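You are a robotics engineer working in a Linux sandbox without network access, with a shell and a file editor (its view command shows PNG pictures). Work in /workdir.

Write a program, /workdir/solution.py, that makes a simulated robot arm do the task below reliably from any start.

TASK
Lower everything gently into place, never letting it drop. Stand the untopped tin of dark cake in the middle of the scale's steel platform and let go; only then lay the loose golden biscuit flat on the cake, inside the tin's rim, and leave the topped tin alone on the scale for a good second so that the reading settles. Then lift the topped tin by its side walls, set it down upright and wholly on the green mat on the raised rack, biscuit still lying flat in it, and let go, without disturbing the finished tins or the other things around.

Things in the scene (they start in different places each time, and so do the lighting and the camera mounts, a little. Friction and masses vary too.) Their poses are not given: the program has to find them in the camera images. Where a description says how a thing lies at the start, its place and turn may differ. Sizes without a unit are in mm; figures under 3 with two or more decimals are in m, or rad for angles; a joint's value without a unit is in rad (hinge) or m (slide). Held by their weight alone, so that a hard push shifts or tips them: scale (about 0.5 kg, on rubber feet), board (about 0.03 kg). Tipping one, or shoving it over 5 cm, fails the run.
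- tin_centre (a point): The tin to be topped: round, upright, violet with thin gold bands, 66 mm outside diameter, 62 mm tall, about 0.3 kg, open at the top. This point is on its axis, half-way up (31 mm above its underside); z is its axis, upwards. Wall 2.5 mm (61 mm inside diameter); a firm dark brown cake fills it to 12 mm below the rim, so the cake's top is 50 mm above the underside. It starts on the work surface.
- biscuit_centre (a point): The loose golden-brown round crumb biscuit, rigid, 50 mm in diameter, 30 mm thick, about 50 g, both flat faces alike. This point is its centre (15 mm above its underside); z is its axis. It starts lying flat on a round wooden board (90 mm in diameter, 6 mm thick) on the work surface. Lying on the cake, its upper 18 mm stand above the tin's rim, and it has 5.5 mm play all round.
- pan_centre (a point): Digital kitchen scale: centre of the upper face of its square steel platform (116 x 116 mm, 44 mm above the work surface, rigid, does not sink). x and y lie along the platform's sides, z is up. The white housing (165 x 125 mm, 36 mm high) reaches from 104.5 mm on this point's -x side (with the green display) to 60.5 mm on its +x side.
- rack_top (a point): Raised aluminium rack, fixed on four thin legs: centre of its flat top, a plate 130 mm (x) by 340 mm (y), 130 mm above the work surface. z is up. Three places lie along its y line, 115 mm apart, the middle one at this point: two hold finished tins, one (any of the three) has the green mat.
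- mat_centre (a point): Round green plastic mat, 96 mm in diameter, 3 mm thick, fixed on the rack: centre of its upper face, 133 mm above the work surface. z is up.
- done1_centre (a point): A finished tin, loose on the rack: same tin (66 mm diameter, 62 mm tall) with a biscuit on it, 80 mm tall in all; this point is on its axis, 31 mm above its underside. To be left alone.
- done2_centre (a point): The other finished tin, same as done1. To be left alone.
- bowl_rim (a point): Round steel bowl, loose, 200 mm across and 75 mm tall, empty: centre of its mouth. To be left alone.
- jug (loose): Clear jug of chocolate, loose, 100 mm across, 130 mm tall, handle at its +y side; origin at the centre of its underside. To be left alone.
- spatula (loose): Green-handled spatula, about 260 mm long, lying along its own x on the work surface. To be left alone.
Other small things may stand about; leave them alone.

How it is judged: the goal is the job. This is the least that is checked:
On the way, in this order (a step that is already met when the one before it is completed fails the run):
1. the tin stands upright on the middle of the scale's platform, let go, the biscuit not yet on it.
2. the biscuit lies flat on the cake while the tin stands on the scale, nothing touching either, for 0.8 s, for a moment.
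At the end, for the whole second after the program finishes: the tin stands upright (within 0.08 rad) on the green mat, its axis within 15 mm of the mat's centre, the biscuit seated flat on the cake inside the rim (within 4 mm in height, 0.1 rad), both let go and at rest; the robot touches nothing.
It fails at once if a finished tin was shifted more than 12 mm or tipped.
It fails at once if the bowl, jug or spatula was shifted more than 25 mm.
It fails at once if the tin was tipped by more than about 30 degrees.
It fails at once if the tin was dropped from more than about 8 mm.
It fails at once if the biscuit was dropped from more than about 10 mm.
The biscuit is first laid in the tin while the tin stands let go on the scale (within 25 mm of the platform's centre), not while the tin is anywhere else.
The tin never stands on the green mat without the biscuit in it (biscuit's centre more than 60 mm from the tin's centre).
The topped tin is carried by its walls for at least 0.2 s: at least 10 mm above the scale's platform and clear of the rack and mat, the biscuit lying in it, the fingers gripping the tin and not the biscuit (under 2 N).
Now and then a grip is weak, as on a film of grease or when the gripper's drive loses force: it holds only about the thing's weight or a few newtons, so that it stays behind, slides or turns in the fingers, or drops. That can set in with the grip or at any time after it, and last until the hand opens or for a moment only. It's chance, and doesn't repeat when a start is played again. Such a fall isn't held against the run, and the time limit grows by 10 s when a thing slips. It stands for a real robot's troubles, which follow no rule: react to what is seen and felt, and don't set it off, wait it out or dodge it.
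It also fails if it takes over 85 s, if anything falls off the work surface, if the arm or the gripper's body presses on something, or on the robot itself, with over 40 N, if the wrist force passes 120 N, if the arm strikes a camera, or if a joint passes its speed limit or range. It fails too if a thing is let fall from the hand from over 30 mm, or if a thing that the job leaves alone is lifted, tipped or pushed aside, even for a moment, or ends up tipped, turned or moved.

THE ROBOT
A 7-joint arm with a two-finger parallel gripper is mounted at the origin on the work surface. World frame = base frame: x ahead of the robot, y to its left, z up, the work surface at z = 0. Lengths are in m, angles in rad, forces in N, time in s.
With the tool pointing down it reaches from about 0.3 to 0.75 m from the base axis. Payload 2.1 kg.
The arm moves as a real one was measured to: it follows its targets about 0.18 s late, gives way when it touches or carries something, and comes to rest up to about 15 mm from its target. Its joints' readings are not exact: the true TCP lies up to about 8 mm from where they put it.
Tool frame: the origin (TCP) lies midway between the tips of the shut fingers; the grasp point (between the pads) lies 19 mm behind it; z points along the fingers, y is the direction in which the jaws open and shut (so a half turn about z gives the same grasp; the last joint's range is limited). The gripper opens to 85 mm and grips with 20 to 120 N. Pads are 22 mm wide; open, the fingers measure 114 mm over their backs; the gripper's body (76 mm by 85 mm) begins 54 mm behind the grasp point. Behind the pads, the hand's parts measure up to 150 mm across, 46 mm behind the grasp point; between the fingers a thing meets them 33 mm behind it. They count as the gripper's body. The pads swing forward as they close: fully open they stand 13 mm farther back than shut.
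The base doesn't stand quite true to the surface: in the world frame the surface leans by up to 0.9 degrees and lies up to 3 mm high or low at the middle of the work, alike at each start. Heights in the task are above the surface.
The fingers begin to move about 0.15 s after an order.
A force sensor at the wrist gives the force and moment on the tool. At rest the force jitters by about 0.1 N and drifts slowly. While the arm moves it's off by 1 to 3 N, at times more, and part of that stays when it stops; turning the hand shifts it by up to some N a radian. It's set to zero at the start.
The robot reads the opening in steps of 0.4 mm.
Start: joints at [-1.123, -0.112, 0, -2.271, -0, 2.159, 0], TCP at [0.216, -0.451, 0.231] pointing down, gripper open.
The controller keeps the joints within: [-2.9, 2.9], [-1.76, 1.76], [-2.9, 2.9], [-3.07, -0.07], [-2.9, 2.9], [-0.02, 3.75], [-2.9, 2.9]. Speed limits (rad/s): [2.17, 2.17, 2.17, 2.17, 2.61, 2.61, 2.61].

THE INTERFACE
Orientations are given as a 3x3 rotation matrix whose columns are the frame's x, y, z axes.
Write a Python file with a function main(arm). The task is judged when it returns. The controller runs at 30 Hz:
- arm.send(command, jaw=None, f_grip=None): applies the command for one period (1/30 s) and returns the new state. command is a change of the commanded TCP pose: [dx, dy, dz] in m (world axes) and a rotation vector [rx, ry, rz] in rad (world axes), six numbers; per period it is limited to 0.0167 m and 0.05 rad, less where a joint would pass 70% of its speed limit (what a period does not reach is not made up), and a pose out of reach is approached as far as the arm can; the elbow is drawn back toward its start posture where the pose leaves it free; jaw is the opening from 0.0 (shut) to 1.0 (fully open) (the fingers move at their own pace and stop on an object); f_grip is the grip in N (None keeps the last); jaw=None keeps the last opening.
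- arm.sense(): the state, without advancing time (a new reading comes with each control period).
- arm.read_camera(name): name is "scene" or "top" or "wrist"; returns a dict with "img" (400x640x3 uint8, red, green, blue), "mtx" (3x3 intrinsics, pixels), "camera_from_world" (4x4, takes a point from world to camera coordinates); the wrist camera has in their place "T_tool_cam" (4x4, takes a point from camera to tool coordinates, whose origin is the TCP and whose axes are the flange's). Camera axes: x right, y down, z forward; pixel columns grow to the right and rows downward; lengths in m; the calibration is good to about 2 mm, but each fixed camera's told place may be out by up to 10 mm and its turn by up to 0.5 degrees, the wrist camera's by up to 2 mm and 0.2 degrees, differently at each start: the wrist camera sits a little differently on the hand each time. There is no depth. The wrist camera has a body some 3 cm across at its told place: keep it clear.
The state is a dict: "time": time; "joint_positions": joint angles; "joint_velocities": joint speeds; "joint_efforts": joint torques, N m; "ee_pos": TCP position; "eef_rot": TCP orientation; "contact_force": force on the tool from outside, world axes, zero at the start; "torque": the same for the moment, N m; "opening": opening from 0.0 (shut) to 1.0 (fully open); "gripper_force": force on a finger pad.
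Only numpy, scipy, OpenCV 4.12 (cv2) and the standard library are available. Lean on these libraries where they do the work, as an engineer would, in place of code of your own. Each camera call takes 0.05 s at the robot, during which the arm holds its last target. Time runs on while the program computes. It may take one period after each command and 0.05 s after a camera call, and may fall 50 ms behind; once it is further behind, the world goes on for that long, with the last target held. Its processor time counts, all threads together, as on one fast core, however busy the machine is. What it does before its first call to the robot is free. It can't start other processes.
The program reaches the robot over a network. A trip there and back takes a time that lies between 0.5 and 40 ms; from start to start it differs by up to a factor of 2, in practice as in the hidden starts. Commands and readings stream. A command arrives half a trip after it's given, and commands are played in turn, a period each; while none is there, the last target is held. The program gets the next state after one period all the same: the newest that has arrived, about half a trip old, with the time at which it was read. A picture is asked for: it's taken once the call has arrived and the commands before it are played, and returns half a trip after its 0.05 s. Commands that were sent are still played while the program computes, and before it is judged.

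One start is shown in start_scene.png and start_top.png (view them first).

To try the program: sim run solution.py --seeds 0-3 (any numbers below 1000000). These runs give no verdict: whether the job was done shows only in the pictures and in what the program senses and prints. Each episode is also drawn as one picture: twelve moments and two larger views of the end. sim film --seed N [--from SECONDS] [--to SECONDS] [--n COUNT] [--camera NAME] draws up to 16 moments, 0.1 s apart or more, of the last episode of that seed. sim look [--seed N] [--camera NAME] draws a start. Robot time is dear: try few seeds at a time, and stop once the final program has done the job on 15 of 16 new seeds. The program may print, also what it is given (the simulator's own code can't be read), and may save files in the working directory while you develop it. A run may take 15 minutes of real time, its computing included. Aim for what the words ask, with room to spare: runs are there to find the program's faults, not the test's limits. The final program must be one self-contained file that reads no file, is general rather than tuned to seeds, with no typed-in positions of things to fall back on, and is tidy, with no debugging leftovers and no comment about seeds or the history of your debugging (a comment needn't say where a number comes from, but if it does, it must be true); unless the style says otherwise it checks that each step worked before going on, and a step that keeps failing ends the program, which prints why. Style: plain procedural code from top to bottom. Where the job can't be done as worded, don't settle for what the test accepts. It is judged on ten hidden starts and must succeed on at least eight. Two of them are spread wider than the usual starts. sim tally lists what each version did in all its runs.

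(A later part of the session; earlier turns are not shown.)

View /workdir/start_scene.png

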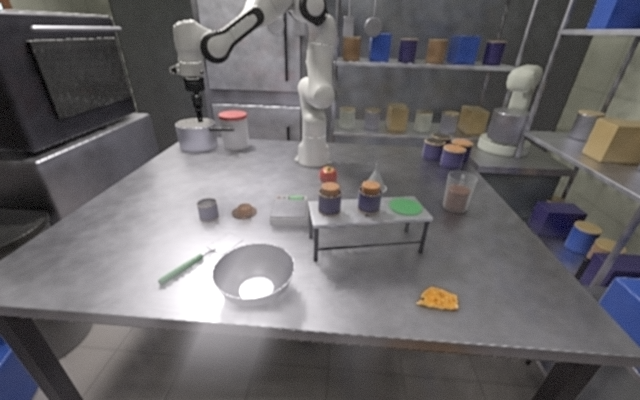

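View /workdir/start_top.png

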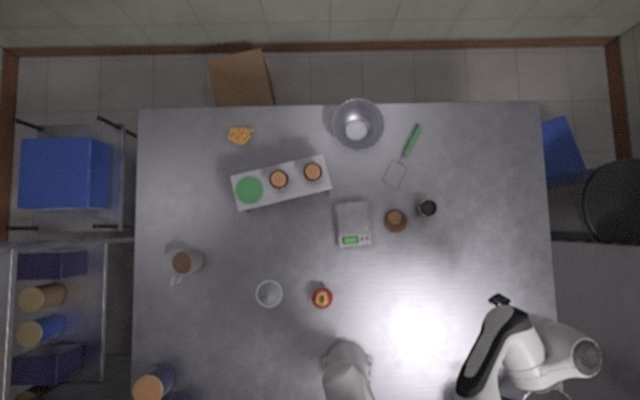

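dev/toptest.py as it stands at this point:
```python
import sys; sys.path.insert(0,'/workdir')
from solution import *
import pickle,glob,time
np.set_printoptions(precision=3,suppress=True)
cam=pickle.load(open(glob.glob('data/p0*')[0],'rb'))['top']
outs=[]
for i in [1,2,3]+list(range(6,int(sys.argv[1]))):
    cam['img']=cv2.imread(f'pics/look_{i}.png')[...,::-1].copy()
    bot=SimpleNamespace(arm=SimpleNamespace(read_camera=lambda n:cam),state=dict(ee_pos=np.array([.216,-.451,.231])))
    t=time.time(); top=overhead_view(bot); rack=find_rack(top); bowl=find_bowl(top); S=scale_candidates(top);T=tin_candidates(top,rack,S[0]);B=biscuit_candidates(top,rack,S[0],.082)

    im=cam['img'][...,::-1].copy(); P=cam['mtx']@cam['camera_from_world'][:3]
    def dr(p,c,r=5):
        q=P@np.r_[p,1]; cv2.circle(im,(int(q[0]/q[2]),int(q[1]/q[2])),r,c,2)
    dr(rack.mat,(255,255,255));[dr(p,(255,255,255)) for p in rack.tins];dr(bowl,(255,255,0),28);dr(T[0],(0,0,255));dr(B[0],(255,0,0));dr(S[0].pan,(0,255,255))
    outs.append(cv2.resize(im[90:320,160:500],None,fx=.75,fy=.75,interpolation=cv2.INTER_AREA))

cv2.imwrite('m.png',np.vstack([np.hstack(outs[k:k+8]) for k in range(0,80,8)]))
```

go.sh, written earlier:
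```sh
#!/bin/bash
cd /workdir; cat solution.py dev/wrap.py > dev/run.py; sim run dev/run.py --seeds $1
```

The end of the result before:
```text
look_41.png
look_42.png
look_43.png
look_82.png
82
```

```bash
cd /workdir; python3 dev/toptest.py 83
```

View /workdir/m.png

```bash
cd /workdir; dev/go.sh 11,16,20 || dev/go.sh 11
```

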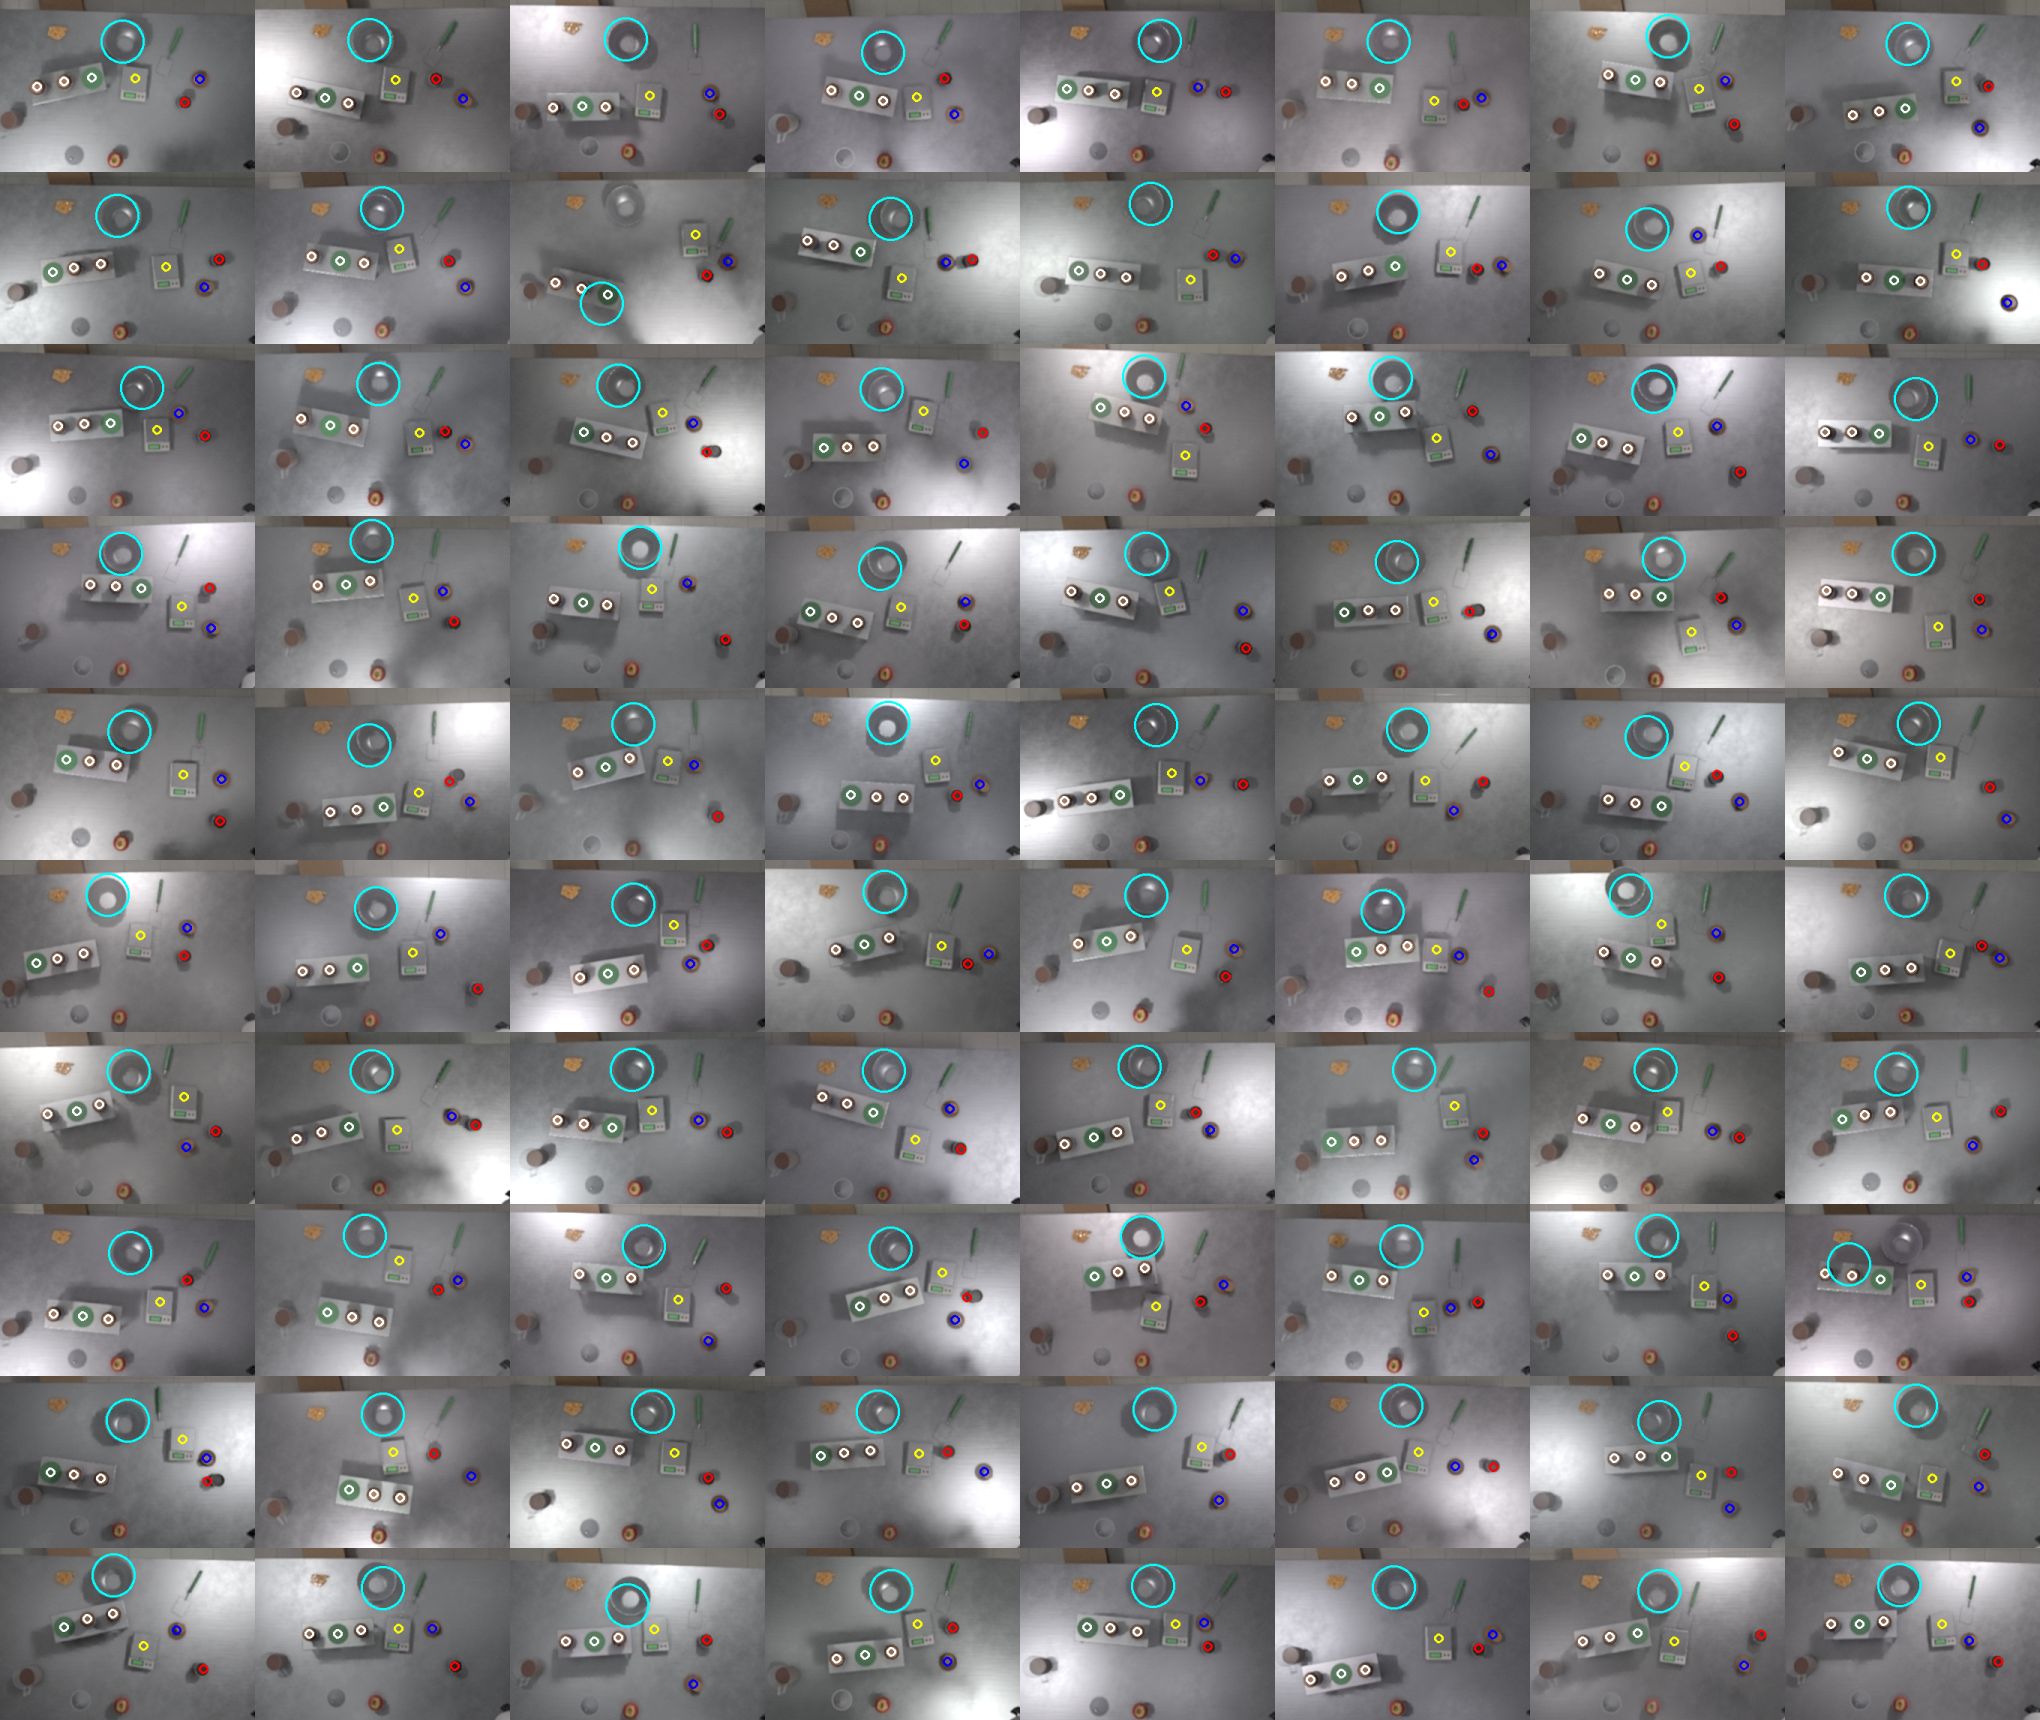

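```text
seed 11: ran (67.29 s, 0.54 s of it while the program computed)
  peaks (forces smoothed over 0.04 s; joint_speed as a share of its limit): {'wrist_N': 5.97, 'joint_speed': 0.51}
  printed:
       scale [ 0.6778669  -0.22855405  0.04588048] 0.4788231108154739
       locate tin [ 470.5 -276.1   58.8] 0.81 1.0
       locate tin [ 471.3 -275.6   58.6] 0.84 0.91
       grip [ 2.  -0.5  0.1] 63.3 65 9.0667
       locate tin [ 471.6 -275.2   59.2] 0.69 0.91
       locate tin [ 472.2 -276.1   78.4] 0.66 0.91
       offset [ -1.7  -1.  -28.6]
       locate tin [ 676.  -229.9  133.5] 0.69 0.88
       offset [ -1.6  -1.1 -28.4]
       touch [ 683.  -229.8   78.5] expected [ 679.8 -228.8] 79.5
       locate tin [ 681.1 -229.7  106.3] 0.74 0.93
    [ 17.4 s] the tin stands on the scale, 3 mm from its middle
       locate biscuit [ 542.9 -412.3   36.2] 0.77 0.76
       locate biscuit [ 543.3 -412.2   34.2] 0.73 0.89
       grip [ 1.4 -0.1  0.2] 47.8 41 23.2917
       locate biscuit [ 543.3 -411.4   34.3] 0.69 0.81
       locate biscuit [ 546.3 -413.5   52.7] 0.69 0.79
       offset [ -0.8  -1.4 -14.9]
       locate biscuit [ 679.3 -229.6  159.7] 0.72 0.8
       offset [ -0.4  -1.3 -14.1]
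       touch [ 681.7 -231.2  111.5] expected [ 682.1 -230.7] 110.2
       locate tin [ 681.3 -230.1  107.1] 0.37 0.74
       locate biscuit [ 678.9 -231.8  128.9] 0.8 0.83
    [ 33.2 s] the biscuit lies on the cake
       locate mat [389.4 199.9 137. ] 0.83 1.0
       locate tin [ 681.6 -230.4  107. ] 0.45 0.66
       grip [ 2.4 -0.4  0.2] 62.9 65 43.925
       locate tin [ 682.3 -230.3  107.1] 0.23 0.63
       locate tin [ 682.4 -230.9  125.4] 0.23 0.67
       offset [ -1.2  -1.  -28.1]
       locate tin [387.5 197.8 222.3] 0.23 0.63
       offset [ -1.3  -1.  -28.6]
       touch [392.1 203.9 170.7] expected [390.7 200.9] 170.4
       locate tin [383.1 170.7 220.9] 0.49 0.62
       locate tin [380.3 159.9 222.8] 0.47 0.67
       grip [ 1.4 -0.1 -0.7] 0.0 0 59.3667
    [ 59.4 s] the fingers stopped at 0 mm, which is not the tin
       locate tin [389.8 187.3  83.9] 0.39 0.33
       locate tin [410.8 285.2 169.9] 0.49 0.48
       locate tin [416.5 276.  170.9] 0.34 0.21
    [ 64.2 s] the tin is not under the hand
       locate tin [412.  286.  154.1] 0.44 0.38
       locate tin [394.2 203.5 199.4] 0.75 1.0
       locate biscuit [395.  202.8 220.2] 0.8 1.0
    [ 65.9 s] the topped tin stands on the mat, 6 mm from its middle
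    saved data/r_1799214016357.pk
seed 16: ran (62.95 s, 0.23 s of it while the program computed)
  peaks (forces smoothed over 0.04 s; joint_speed as a share of its limit): {'wrist_N': 5.09, 'joint_speed': 0.58}
  printed:
       scale [ 0.61430472 -0.14785799  0.04802657] 0.45503226847377304
       locate tin [ 563.5 -272.3   61.6] 0.77 1.0
       locate tin [ 563.7 -272.2   61.8] 0.75 1.0
       grip [ 1.6 -0.5  0.4] 63.7 66 9.25
       locate tin [ 565.1 -272.2   62.3] 0.66 1.0
       locate tin [ 566.1 -273.    80.7] 0.68 0.96
       offset [  0.4  -0.2 -28.1]
       locate tin [ 612.4 -148.5  136.8] 0.68 0.82
       offset [  0.3  -0.3 -27.8]
       touch [ 617.6 -148.5   81. ] expected [ 614.2 -148.3] 82.3
       locate tin [ 617.4 -149.4  109.1] 0.77 0.94
    [ 17.2 s] the tin stands on the scale, 3 mm from its middle
       locate biscuit [ 381.7 -400.8   32.7] 0.69 0.93
       locate biscuit [ 382.  -400.    31.6] 0.6 0.87
       grip [ 1.6 -0.6 -0.4] 48.6 22 23.7083
       locate biscuit [ 381.  -401.9   16.5] 0.5 0.42
       locate biscuit [ 383.9 -403.6   31.4] 0.53 0.52
       offset [-2.5 -0.2  4.3]
    [ 26.6 s] the biscuit did not come up with the fingers
       locate biscuit [ 378.2 -400.1   33.8] 0.68 0.91
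       locate biscuit [ 379.4 -400.1   32.3] 0.6 0.74
       grip [ 0.8 -0.9  0.1] 48.2 41 32.4833
       locate biscuit [ 378.  -401.9   16.6] 0.49 0.41
       locate biscuit [ 378.  -403.1   37.3] 0.52 0.57
       offset [-3.5 -0.2  0.4]
       locate biscuit [ 613.3 -152.1  149.2] 0.65 0.53
       offset [-4.3  0.1 -0.9]
    [ 41.2 s] no touch was felt under the biscuit
       locate tin [ 617.5 -150.   110.1] 0.45 0.7
       locate biscuit [ 621.1 -147.7  124.4] 0.74 0.81
    [ 43.1 s] the biscuit lies on the cake
       locate mat [485.9 147.4 139.1] 0.83 1.0
       locate tin [ 617.8 -149.2  108.6] 0.36 0.61
       grip [ 0.8  0.7 -0.7] 63.7 65 51.075
       locate tin [ 617.6 -148.9  108.5] 0.28 0.63
       locate tin [ 616.4 -149.4  127.6] 0.29 0.62
       offset [ -1.   -0.2 -28.7]
       locate tin [484.9 146.9 223.8] 0.26 0.68
       offset [ -0.9  -0.2 -28.6]
       touch [489.1 149.2 171.4] expected [486.1 148.2] 172.4
       locate tin [488.5 148.  200.9] 0.41 0.67
       locate biscuit [488.3 150.7 220.2] 0.79 0.8
    [ 61.6 s] the topped tin stands on the mat, 3 mm from its middle
    saved data/r_1799214008729.pk
seed 20: ran (57.73 s, 0.23 s of it while the program computed)
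  peaks (forces smoothed over 0.04 s; joint_speed as a share of its limit): {'wrist_N': 4.88, 'joint_speed': 0.39}
  printed:
       scale [ 0.68464568 -0.12041614  0.04823047] 0.5249879575671789
       locate tin [ 580.6 -410.8   60. ] 0.8 1.0
       locate tin [ 580.1 -410.2   59.8] 0.83 0.99
       grip [ 2.3 -1.3  0.4] 64.9 66 9.6333
       locate tin [ 581.3 -411.2   60.7] 0.68 0.94
       locate tin [ 581.6 -411.6   78.4] 0.69 0.93
       offset [ -0.6  -0.7 -28.2]
       locate tin [ 679.4 -120.1  134.8] 0.65 0.9
       offset [ -0.7  -0.7 -28.3]
       touch [ 687.8 -122.1   81.2] expected [ 685.6 -120.6] 81.9
       locate tin [ 686.6 -122.7  109.5] 0.82 1.0
    [ 18.5 s] the tin stands on the scale, 3 mm from its middle
       locate biscuit [ 433.  -342.3   37. ] 0.78 0.79
       locate biscuit [ 433.6 -340.9   32.9] 0.75 0.86
       grip [ 1.2 -0.9 -0.4] 48.2 41 24.6917
       locate biscuit [ 433.4 -341.7   35.4] 0.74 0.93
       locate biscuit [ 436.1 -343.4   54.6] 0.74 0.96
       offset [ -1.   -0.7 -17.7]
       locate biscuit [ 685.6 -123.9  165.9] 0.73 0.88
       offset [ -1.1  -0.7 -17.5]
       touch [ 688.1 -122.7  111.6] expected [ 687.9 -122.8] 110.1
       locate tin [ 686.7 -123.4  109.7] 0.4 0.72
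       locate biscuit [ 686.7 -123.7  129.8] 0.79 0.88
    [ 35.4 s] the biscuit lies on the cake
       locate mat [497.5 354.4 142.2] 0.85 0.98
       locate tin [ 686.7 -122.8  109.7] 0.45 0.67
       grip [-1.1 -0.2  0. ] 64.5 66 44.8833
       locate tin [ 671.9 -131.   106.9] 0.22 0.38
       locate tin [ 687.2 -121.6  127.9] 0.22 0.66
       offset [  1.   -0.6 -27.8]
       locate tin [494.4 357.5 226.8] 0.26 0.61
       offset [  0.7  -0.7 -28.4]
       touch [500.3 355.2 176.1] expected [498.2 353.8] 175.7
       locate tin [499.3 356.3 203.5] 0.39 0.68
       locate biscuit [499.9 356.1 223.7] 0.78 0.82
    [ 56.4 s] the topped tin stands on the mat, 3 mm from its middle
    saved data/r_1799214000494.pk
seed 11 drawn, picture: /workdir/pics/film_7_11.png
seed 16 drawn, picture: /workdir/pics/film_7_16.png
seed 20 drawn, picture: /workdir/pics/film_7_20.png
3 run
```

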